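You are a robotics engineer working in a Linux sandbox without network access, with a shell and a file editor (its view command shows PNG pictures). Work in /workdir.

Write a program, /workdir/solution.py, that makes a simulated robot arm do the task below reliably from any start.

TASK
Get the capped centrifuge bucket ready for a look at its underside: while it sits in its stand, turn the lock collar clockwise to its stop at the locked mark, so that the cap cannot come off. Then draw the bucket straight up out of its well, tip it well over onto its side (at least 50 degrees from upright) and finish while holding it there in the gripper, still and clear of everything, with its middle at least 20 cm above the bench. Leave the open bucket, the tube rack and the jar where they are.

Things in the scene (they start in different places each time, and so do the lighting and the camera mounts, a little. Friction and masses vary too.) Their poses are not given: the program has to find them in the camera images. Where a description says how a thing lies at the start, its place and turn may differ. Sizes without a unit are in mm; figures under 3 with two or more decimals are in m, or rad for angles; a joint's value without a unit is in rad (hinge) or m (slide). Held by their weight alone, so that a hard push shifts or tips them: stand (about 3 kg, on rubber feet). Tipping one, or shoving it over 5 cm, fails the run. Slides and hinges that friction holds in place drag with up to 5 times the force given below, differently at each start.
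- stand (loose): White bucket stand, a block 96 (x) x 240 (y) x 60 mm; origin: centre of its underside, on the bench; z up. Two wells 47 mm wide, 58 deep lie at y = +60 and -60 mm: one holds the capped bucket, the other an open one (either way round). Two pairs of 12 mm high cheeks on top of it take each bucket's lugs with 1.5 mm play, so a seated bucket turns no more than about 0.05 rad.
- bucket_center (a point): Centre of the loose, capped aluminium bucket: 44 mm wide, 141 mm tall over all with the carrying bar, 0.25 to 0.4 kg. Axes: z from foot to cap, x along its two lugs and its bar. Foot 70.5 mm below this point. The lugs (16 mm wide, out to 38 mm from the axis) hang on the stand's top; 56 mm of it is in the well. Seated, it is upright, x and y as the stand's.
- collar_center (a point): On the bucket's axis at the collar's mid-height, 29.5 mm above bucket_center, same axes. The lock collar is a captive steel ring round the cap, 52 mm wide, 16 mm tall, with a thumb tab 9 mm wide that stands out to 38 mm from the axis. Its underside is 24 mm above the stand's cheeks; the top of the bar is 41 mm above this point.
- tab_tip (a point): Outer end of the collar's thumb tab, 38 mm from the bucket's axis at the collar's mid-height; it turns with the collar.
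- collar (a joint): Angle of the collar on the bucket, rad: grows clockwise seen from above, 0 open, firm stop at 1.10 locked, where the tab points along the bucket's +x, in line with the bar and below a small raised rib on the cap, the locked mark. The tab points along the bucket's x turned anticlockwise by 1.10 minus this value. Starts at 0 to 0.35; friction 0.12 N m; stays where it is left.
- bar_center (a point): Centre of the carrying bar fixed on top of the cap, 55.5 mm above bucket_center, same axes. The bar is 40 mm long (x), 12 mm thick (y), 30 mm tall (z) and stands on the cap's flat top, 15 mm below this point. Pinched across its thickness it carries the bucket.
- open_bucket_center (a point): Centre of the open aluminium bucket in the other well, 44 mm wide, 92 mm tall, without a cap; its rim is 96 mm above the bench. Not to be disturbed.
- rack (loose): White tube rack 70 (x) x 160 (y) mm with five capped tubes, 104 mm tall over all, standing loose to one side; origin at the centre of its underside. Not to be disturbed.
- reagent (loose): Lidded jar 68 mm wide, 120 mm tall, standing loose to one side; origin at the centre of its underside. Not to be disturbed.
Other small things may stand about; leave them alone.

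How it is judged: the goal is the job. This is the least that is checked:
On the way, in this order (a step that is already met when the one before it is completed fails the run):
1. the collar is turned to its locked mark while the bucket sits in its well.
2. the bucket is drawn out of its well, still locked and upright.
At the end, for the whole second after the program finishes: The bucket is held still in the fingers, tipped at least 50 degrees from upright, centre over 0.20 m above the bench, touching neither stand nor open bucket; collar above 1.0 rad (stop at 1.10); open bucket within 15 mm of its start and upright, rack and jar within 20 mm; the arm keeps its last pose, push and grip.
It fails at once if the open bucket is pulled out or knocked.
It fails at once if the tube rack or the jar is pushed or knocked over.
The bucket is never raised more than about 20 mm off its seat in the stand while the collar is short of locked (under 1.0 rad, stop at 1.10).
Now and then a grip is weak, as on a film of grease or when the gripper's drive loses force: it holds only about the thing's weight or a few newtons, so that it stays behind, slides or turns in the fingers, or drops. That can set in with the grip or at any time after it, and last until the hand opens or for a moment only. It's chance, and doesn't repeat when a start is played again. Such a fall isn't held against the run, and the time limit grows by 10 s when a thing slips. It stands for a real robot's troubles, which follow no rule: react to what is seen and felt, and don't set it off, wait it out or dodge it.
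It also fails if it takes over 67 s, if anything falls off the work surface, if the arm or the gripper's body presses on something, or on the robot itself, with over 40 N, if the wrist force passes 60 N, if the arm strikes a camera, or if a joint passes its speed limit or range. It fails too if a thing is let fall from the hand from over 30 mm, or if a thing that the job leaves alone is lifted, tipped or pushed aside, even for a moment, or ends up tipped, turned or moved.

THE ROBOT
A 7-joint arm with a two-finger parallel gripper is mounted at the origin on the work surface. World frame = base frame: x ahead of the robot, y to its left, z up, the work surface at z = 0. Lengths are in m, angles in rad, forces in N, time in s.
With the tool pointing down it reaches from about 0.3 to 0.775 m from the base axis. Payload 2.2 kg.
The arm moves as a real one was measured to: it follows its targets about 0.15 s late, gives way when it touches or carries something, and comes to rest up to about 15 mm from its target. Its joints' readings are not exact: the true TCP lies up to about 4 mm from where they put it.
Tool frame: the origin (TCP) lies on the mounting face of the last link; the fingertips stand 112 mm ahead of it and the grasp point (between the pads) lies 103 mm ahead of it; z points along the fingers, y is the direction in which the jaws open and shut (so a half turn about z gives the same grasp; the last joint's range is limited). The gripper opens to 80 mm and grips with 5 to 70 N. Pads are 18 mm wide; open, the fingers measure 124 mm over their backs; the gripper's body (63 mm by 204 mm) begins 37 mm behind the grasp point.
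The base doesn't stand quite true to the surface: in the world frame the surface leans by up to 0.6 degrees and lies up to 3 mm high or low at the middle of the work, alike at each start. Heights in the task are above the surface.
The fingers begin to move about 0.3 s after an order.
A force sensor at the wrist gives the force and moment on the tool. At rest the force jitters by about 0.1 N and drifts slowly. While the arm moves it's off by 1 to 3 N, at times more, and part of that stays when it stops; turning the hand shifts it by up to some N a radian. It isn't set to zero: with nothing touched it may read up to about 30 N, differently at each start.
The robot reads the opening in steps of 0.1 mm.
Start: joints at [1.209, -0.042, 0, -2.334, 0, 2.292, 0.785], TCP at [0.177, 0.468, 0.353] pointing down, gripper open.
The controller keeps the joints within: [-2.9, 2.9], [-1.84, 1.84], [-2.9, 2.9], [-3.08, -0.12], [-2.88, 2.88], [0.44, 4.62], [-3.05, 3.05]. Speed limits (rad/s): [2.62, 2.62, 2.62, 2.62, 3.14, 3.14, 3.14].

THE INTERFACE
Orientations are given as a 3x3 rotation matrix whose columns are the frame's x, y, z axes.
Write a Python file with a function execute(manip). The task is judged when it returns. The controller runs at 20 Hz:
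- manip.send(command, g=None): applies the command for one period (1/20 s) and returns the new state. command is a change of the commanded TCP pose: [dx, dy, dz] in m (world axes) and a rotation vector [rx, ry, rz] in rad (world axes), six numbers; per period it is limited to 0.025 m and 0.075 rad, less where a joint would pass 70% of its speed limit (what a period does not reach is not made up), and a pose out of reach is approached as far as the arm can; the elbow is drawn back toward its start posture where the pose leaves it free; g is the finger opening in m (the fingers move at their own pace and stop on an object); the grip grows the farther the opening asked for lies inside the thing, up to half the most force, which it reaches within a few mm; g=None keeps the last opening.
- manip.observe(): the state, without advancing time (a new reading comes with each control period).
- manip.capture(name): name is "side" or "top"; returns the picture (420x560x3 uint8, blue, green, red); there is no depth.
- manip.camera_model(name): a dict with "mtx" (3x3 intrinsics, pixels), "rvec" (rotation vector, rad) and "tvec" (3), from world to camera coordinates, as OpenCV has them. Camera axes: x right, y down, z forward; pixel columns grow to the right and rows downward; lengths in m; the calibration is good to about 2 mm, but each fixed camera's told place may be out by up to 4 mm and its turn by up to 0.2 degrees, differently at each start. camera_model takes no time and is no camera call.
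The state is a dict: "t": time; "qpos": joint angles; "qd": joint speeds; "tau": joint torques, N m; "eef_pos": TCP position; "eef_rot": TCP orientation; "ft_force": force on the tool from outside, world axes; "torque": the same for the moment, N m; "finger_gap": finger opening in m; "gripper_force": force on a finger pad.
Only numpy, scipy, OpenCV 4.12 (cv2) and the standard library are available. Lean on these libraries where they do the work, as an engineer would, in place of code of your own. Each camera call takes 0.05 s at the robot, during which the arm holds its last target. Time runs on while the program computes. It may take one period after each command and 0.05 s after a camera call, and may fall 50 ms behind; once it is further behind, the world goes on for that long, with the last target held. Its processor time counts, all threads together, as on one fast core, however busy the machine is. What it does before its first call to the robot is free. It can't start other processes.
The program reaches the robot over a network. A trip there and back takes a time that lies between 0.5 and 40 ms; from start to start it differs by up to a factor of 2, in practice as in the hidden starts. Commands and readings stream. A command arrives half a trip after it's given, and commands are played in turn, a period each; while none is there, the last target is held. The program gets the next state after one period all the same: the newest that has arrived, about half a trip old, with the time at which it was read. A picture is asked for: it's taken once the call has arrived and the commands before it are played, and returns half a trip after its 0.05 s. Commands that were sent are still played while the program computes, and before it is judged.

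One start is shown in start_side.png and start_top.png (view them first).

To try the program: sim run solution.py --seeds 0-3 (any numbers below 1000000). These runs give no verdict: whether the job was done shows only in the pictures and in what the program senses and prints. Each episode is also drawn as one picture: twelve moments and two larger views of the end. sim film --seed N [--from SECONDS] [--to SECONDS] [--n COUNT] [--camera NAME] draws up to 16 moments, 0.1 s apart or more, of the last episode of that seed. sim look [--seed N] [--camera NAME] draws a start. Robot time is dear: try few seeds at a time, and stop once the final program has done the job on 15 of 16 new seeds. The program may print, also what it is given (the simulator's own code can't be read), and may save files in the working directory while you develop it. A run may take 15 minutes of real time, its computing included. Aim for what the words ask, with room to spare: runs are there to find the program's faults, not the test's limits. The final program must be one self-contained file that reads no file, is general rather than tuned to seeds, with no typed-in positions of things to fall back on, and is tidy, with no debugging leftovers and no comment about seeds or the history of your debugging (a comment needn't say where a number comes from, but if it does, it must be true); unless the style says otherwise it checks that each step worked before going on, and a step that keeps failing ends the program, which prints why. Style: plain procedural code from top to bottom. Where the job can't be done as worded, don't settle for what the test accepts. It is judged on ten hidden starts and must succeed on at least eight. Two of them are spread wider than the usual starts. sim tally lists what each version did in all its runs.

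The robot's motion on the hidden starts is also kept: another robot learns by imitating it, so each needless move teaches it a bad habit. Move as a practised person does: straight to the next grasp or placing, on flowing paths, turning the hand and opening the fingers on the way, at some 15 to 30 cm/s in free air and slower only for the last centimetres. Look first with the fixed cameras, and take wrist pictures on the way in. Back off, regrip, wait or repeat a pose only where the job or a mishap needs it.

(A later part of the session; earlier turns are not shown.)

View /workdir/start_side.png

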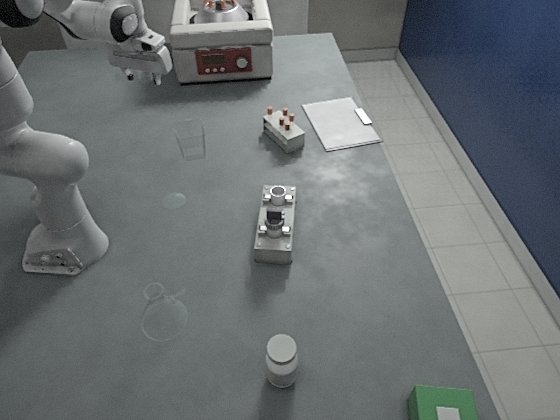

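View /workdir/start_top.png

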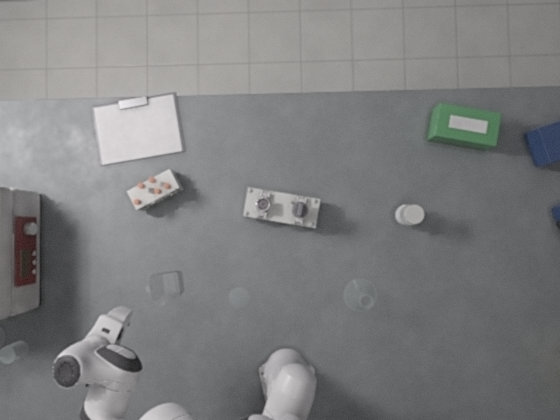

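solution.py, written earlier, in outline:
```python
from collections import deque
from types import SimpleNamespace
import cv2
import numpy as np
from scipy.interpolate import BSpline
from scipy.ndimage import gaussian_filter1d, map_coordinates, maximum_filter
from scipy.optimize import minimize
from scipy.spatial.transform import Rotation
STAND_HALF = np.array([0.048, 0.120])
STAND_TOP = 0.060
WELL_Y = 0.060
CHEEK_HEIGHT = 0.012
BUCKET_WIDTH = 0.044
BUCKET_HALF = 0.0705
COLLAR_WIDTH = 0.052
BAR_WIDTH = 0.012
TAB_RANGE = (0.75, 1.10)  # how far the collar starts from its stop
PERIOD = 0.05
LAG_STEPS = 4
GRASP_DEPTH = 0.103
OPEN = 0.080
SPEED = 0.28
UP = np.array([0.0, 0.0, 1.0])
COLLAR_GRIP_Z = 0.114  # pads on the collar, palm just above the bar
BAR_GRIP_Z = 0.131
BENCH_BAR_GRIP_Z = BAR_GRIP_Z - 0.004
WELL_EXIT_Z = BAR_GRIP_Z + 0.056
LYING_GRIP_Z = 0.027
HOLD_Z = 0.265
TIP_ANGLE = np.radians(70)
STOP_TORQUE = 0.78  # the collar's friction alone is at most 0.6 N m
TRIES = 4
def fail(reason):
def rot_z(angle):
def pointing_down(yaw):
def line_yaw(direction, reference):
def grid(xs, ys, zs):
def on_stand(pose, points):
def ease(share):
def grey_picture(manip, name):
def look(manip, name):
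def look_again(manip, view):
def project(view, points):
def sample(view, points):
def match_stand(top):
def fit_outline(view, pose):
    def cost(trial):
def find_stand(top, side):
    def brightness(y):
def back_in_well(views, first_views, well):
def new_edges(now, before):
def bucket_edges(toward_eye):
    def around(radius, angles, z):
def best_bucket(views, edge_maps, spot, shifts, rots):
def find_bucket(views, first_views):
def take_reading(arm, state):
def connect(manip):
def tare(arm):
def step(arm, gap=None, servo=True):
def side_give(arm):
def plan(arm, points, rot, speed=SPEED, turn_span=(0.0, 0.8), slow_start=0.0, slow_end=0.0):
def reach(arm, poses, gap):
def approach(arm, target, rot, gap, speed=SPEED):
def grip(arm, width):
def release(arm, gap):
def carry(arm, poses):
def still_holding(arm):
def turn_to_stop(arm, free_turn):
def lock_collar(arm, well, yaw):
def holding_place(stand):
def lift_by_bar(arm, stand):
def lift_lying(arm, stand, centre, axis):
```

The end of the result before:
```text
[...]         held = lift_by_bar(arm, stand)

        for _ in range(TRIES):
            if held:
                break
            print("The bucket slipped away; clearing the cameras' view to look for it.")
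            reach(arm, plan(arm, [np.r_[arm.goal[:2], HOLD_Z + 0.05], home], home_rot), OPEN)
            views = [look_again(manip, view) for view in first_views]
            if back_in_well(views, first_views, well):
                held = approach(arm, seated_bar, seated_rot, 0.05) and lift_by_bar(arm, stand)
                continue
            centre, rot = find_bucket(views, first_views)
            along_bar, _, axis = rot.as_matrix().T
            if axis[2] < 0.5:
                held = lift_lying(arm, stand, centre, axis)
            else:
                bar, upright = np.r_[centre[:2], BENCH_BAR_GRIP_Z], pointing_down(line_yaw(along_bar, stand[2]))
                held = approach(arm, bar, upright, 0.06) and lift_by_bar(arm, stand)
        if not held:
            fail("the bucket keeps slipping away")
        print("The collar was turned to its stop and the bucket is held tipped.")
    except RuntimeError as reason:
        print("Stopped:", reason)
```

```bash
cd /workdir; python3 - <<'E'
import pickle
from solution import *
class Mm:
    def __init__(s,p):s.p=p
    def capture(s,n):return s.p[2]
    def camera_model(s,n):return s.p[3]
for k in '0951 0482 1789 7371 4489 4149'.split():
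    L,P,E=pickle.load(open(f'data/r_{k}.pkl','rb'));st=E[0][1][0]
    print(k,((fit_outline(look(Mm(P[-2]),''),st)-fit_outline(look(Mm(P[0]),''),st))*1e3).round(1))
E
sim run solution.py --seeds 100-107 | tee f1.txt | grep -v printed
```

```text
0951 [0.  0.2 1.3]
0482 [ 0.1 -0.1  1.2]
1789 [-0.3  0.2  2.3]
7371 [-0.1  0.  -3.1]
4489 [-0.   0.1 -0.4]
4149 [0.1 0.  1.2]
seed 100: ran (14.01 s, 0.17 s of it while the program computed)
  peaks (forces smoothed over 0.04 s; joint_speed as a share of its limit): {'wrist_N': 5.93, 'joint_speed': 0.34}
    The collar was turned to its stop and the bucket is held tipped.
seed 101: ran (14.76 s, 0.17 s of it while the program computed)
  peaks (forces smoothed over 0.04 s; joint_speed as a share of its limit): {'wrist_N': 4.04, 'joint_speed': 0.36}
    The collar was turned to its stop and the bucket is held tipped.
seed 102: ran (15.16 s, 0.17 s of it while the program computed)
  peaks (forces smoothed over 0.04 s; joint_speed as a share of its limit): {'wrist_N': 5.11, 'joint_speed': 0.34}
    The collar was turned to its stop and the bucket is held tipped.
seed 103: ran (16.07 s, 0.17 s of it while the program computed)
  peaks (forces smoothed over 0.04 s; joint_speed as a share of its limit): {'wrist_N': 9.26, 'joint_speed': 0.51}
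    The collar was turned to its stop and the bucket is held tipped.
seed 104: ran (15.47 s, 0.17 s of it while the program computed)
  peaks (forces smoothed over 0.04 s; joint_speed as a share of its limit): {'wrist_N': 4.67, 'joint_speed': 0.33}
    The collar was turned to its stop and the bucket is held tipped.
seed 105: ran (14.11 s, 0.17 s of it while the program computed)
  peaks (forces smoothed over 0.04 s; joint_speed as a share of its limit): {'wrist_N': 5.45, 'joint_speed': 0.31}
    The collar was turned to its stop and the bucket is held tipped.
seed 106: ran (15.65 s, 0.17 s of it while the program computed)
  peaks (forces smoothed over 0.04 s; joint_speed as a share of its limit): {'wrist_N': 4.8, 'joint_speed': 0.41}
    The collar was turned to its stop and the bucket is held tipped.
seed 107: ran (13.53 s, 0.17 s of it while the program computed)
  peaks (forces smoothed over 0.04 s; joint_speed as a share of its limit): {'wrist_N': 4.67, 'joint_speed': 0.37}
    The collar was turned to its stop and the bucket is held tipped.
seed 100 drawn, picture: /workdir/pics/film_61_100.png
seed 101 drawn, picture: /workdir/pics/film_61_101.png
seed 102 drawn, picture: /workdir/pics/film_61_102.png
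seed 103 drawn, picture: /workdir/pics/film_61_103.png
seed 104 drawn, picture: /workdir/pics/film_61_104.png
seed 105 drawn, picture: /workdir/pics/film_61_105.png
seed 106 drawn, picture: /workdir/pics/film_61_106.png
seed 107 drawn, picture: /workdir/pics/film_61_107.png
8 run
```

```bash
cd /workdir; sim run solution.py --seeds 108-115 | tee f2.txt | grep -v -e printed -e drawn; python3 - <<'E'
import re,cv2,numpy as np
for n in(1,2):
    T=[]
    for f in re.findall(r'/workdir\S+png',open(f'f{n}.txt').read()):
        im=cv2.imread(f);t=cv2.resize(np.hstack([im[810:1030,130:470],im[740:960,790:990]]),None,fx=1.9,fy=1.9,interpolation=cv2.INTER_CUBIC)
        cv2.putText(t,f[-7:-4],(3,20),0,.7,(0,255,255),2);T.append(t)
    cv2.imwrite(f'pics/fin{n}.png',np.vstack([np.hstack(T[i:i+2]) for i in range(0,8,2)]))
E
sim tally | tail -40
```

View /workdir/pics/fin1.png

View /workdir/pics/fin2.png

```text
seed 108: ran (17.0 s, 0.12 s of it while the program computed)
  peaks (forces smoothed over 0.04 s; joint_speed as a share of its limit): {'wrist_N': 4.96, 'joint_speed': 0.31}
    The collar was turned to its stop and the bucket is held tipped.
seed 109: ran (14.92 s, 0.09 s of it while the program computed)
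  peaks (forces smoothed over 0.04 s; joint_speed as a share of its limit): {'wrist_N': 5.94, 'joint_speed': 0.34}
    The collar was turned to its stop and the bucket is held tipped.
seed 110: ran (14.13 s, 0.09 s of it while the program computed)
  peaks (forces smoothed over 0.04 s; joint_speed as a share of its limit): {'wrist_N': 5.32, 'joint_speed': 0.38}
    The collar was turned to its stop and the bucket is held tipped.
seed 111: ran (15.07 s, 0.17 s of it while the program computed)
  peaks (forces smoothed over 0.04 s; joint_speed as a share of its limit): {'wrist_N': 5.8, 'joint_speed': 0.49}
    The collar was turned to its stop and the bucket is held tipped.
seed 112: ran (14.82 s, 0.18 s of it while the program computed)
  peaks (forces smoothed over 0.04 s; joint_speed as a share of its limit): {'wrist_N': 4.26, 'joint_speed': 0.36}
    The collar was turned to its stop and the bucket is held tipped.
seed 113: ran (15.16 s, 0.19 s of it while the program computed)
  peaks (forces smoothed over 0.04 s; joint_speed as a share of its limit): {'wrist_N': 5.82, 'joint_speed': 0.39}
    The collar was turned to its stop and the bucket is held tipped.
seed 114: ran (14.67 s, 0.17 s of it while the program computed)
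  peaks (forces smoothed over 0.04 s; joint_speed as a share of its limit): {'wrist_N': 4.78, 'joint_speed': 0.57}
    The collar was turned to its stop and the bucket is held tipped.
seed 115: ran (14.52 s, 0.15 s of it while the program computed)
  peaks (forces smoothed over 0.04 s; joint_speed as a share of its limit): {'wrist_N': 5.55, 'joint_speed': 0.46}
    The collar was turned to its stop and the bucket is held tipped.
8 run
version 1, grab.py: 16 runs, on seeds 0-15; peak wrist force 0 N, highest fall 0 mm, largest shift of a thing to be left alone 0 mm
version 2, e1.py: 1 runs, on seeds 0; peak wrist force 7 N, highest fall 0 mm, largest shift of a thing to be left alone 8 mm
version 3, dev.py: 2 runs, on seeds 0-1; peak wrist force 9 N, highest fall 0 mm, largest shift of a thing to be left alone 0 mm
version 4, dev.py: 8 runs, on seeds 2-9; peak wrist force 7 N, highest fall 0 mm, largest shift of a thing to be left alone 0 mm
version 5, dev.py: 6 runs, on seeds 2-7; peak wrist force 7 N, highest fall 126 mm, largest shift of a thing to be left alone 0 mm
version 6, dev.py: 8 runs, on seeds 2-9; peak wrist force 13 N, highest fall 116 mm, largest shift of a thing to be left alone 0 mm
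version 7, dev.py: 3 runs, on seeds 6-8; peak wrist force 9 N, highest fall 97 mm, largest shift of a thing to be left alone 0 mm
version 8, dev.py: 2 runs, on seeds 6-7; peak wrist force 9 N, highest fall 34 mm, largest shift of a thing to be left alone 0 mm
version 9, dev.py: 1 runs, on seeds 6; peak wrist force 10 N, highest fall 143 mm, largest shift of a thing to be left alone 0 mm
version 10, dev.py: 6 runs, on seeds 10-15; peak wrist force 6 N, highest fall 0 mm, largest shift of a thing to be left alone 0 mm
version 11, solution.py as it stands: 16 runs, on seeds 100-115; peak wrist force 9 N, highest fall 0 mm, largest shift of a thing to be left alone 0 mm
```

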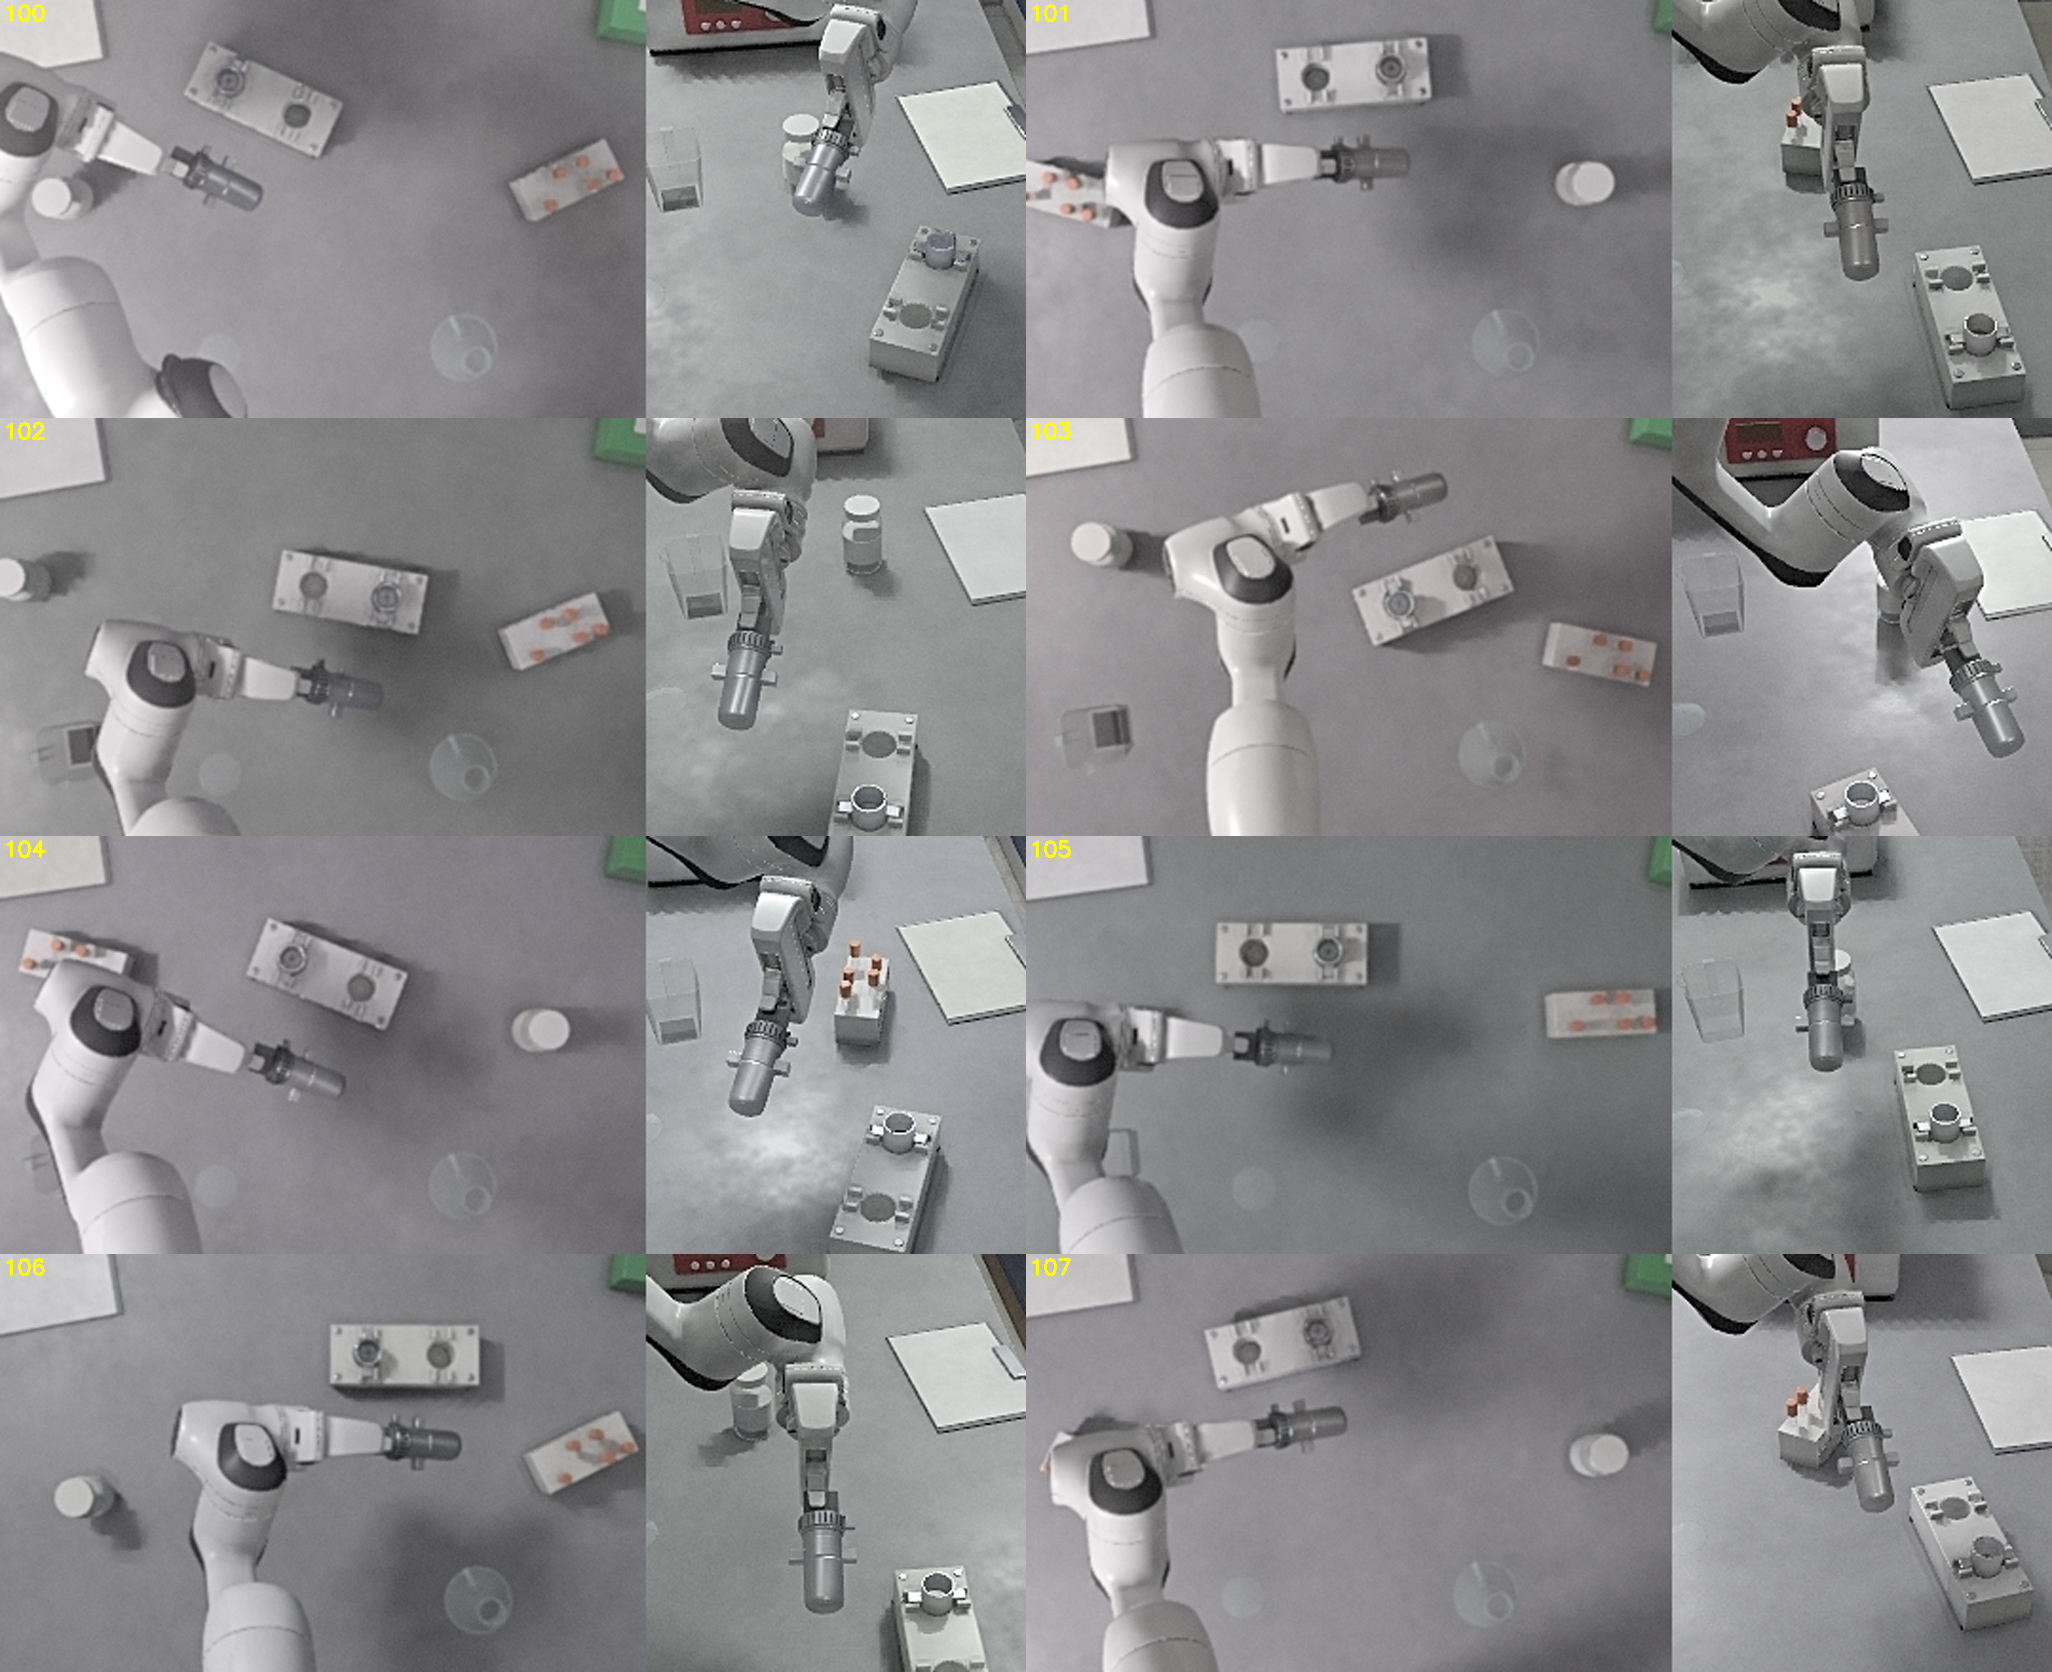

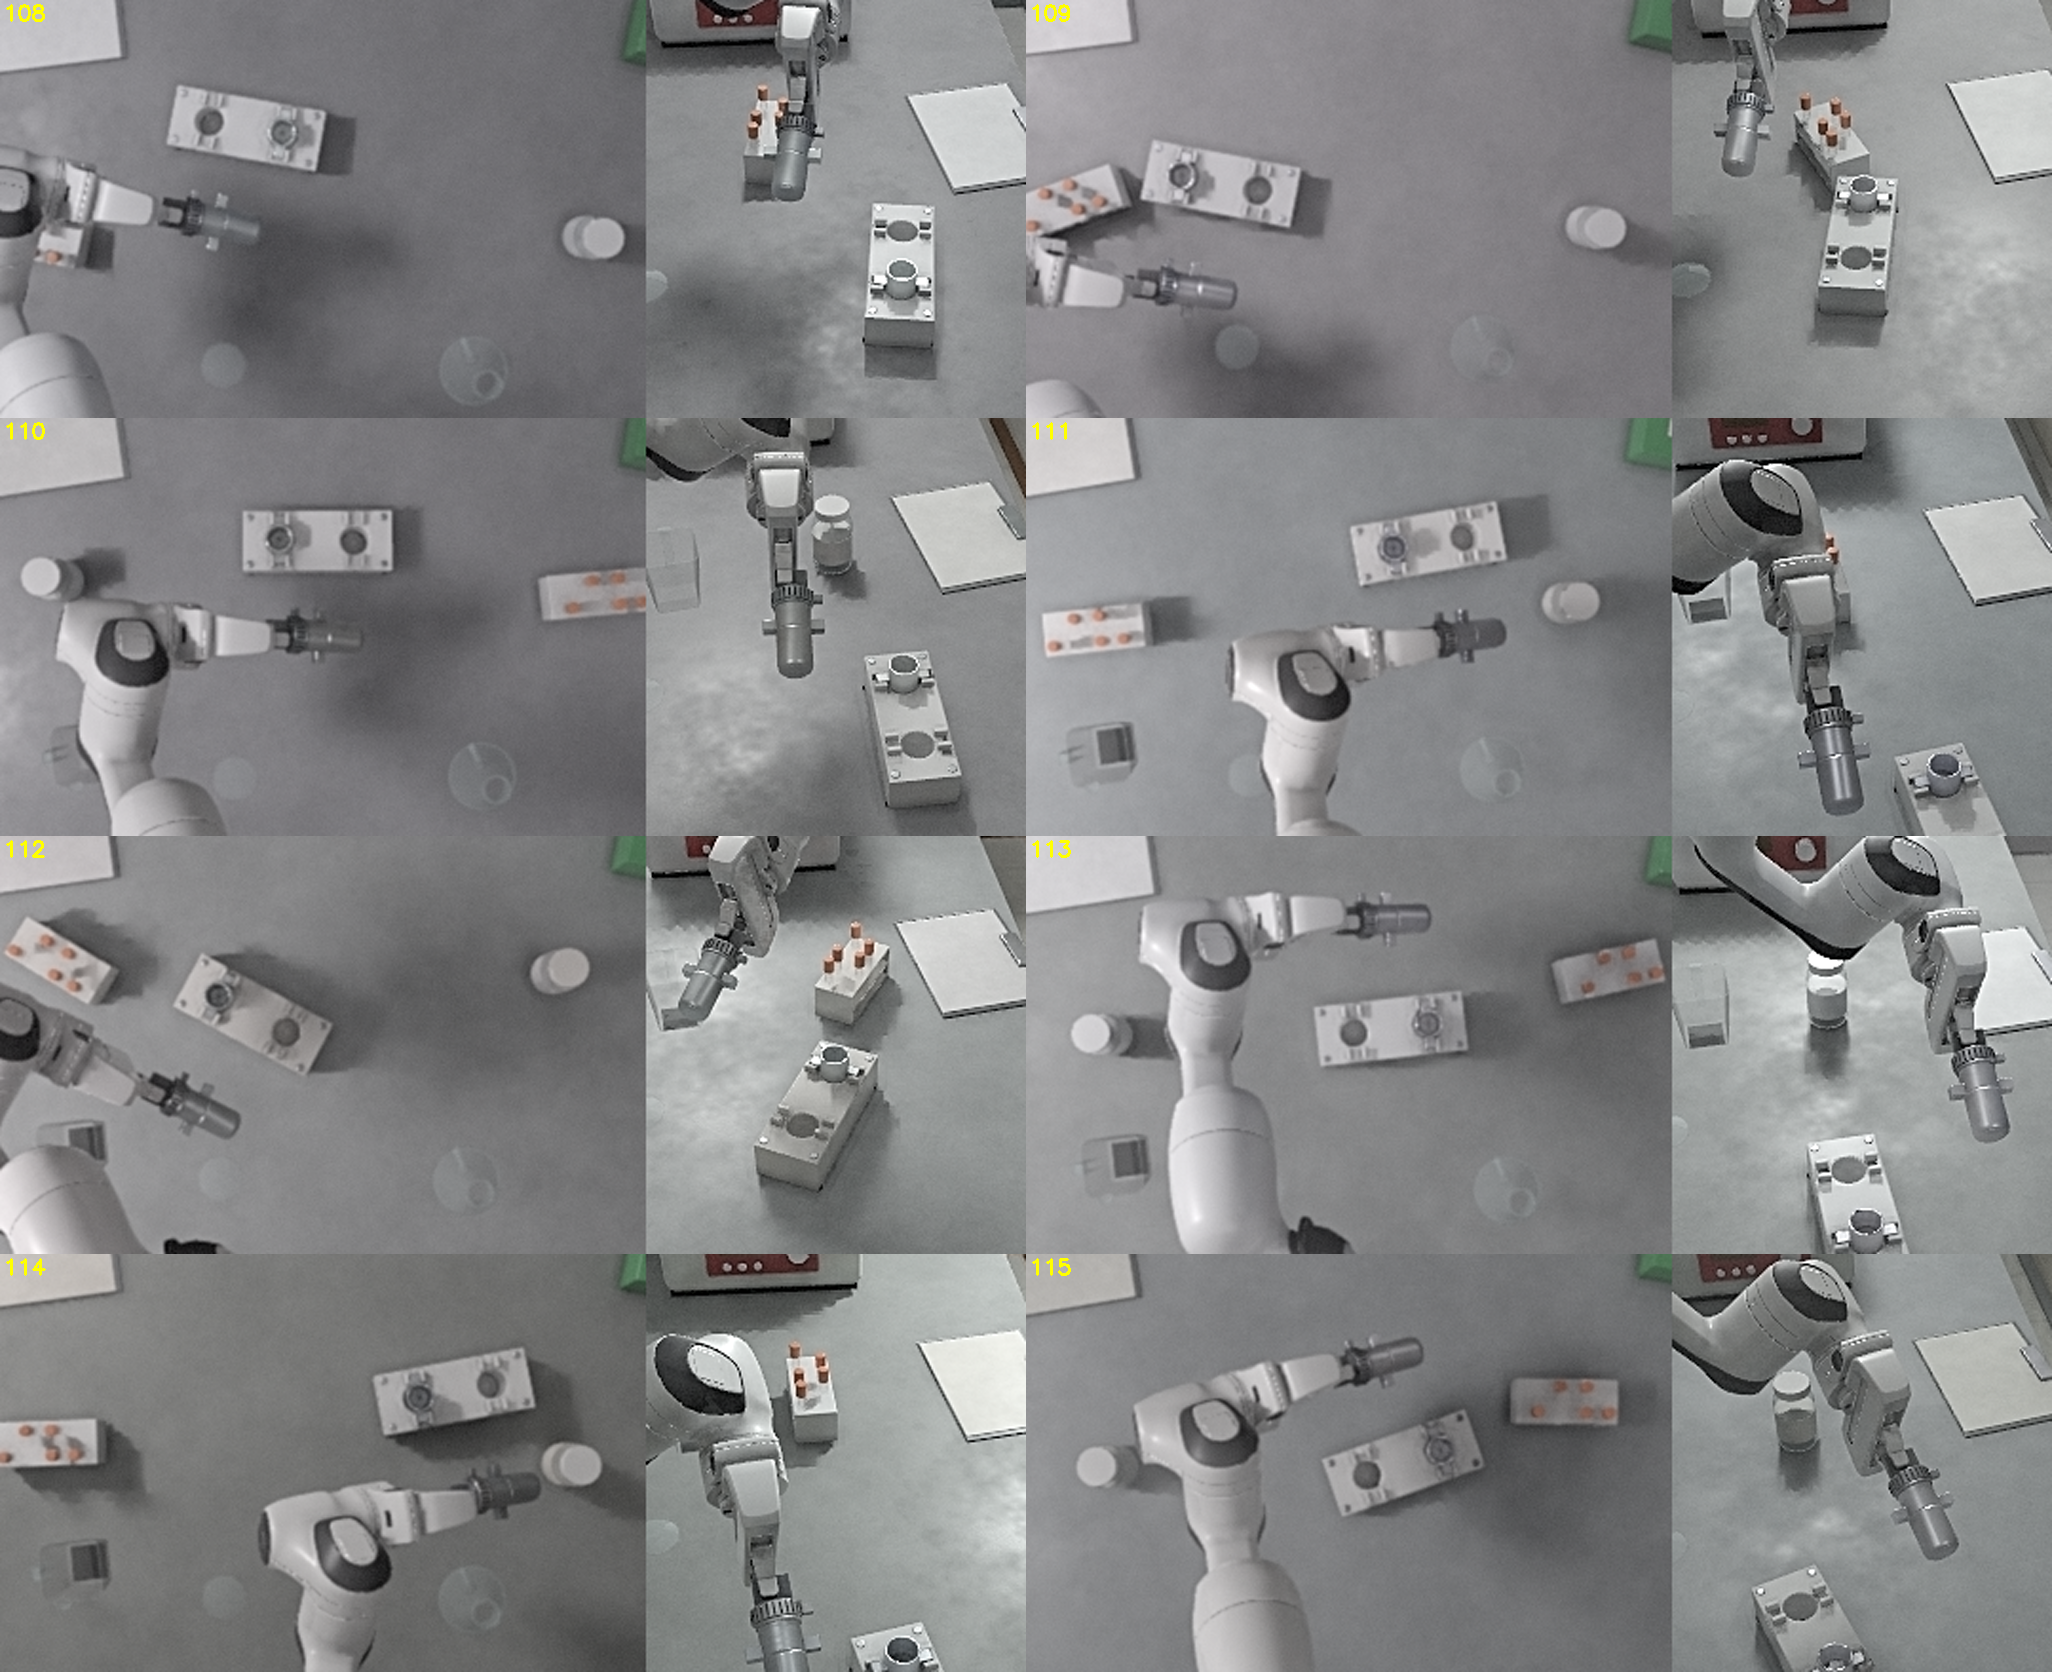

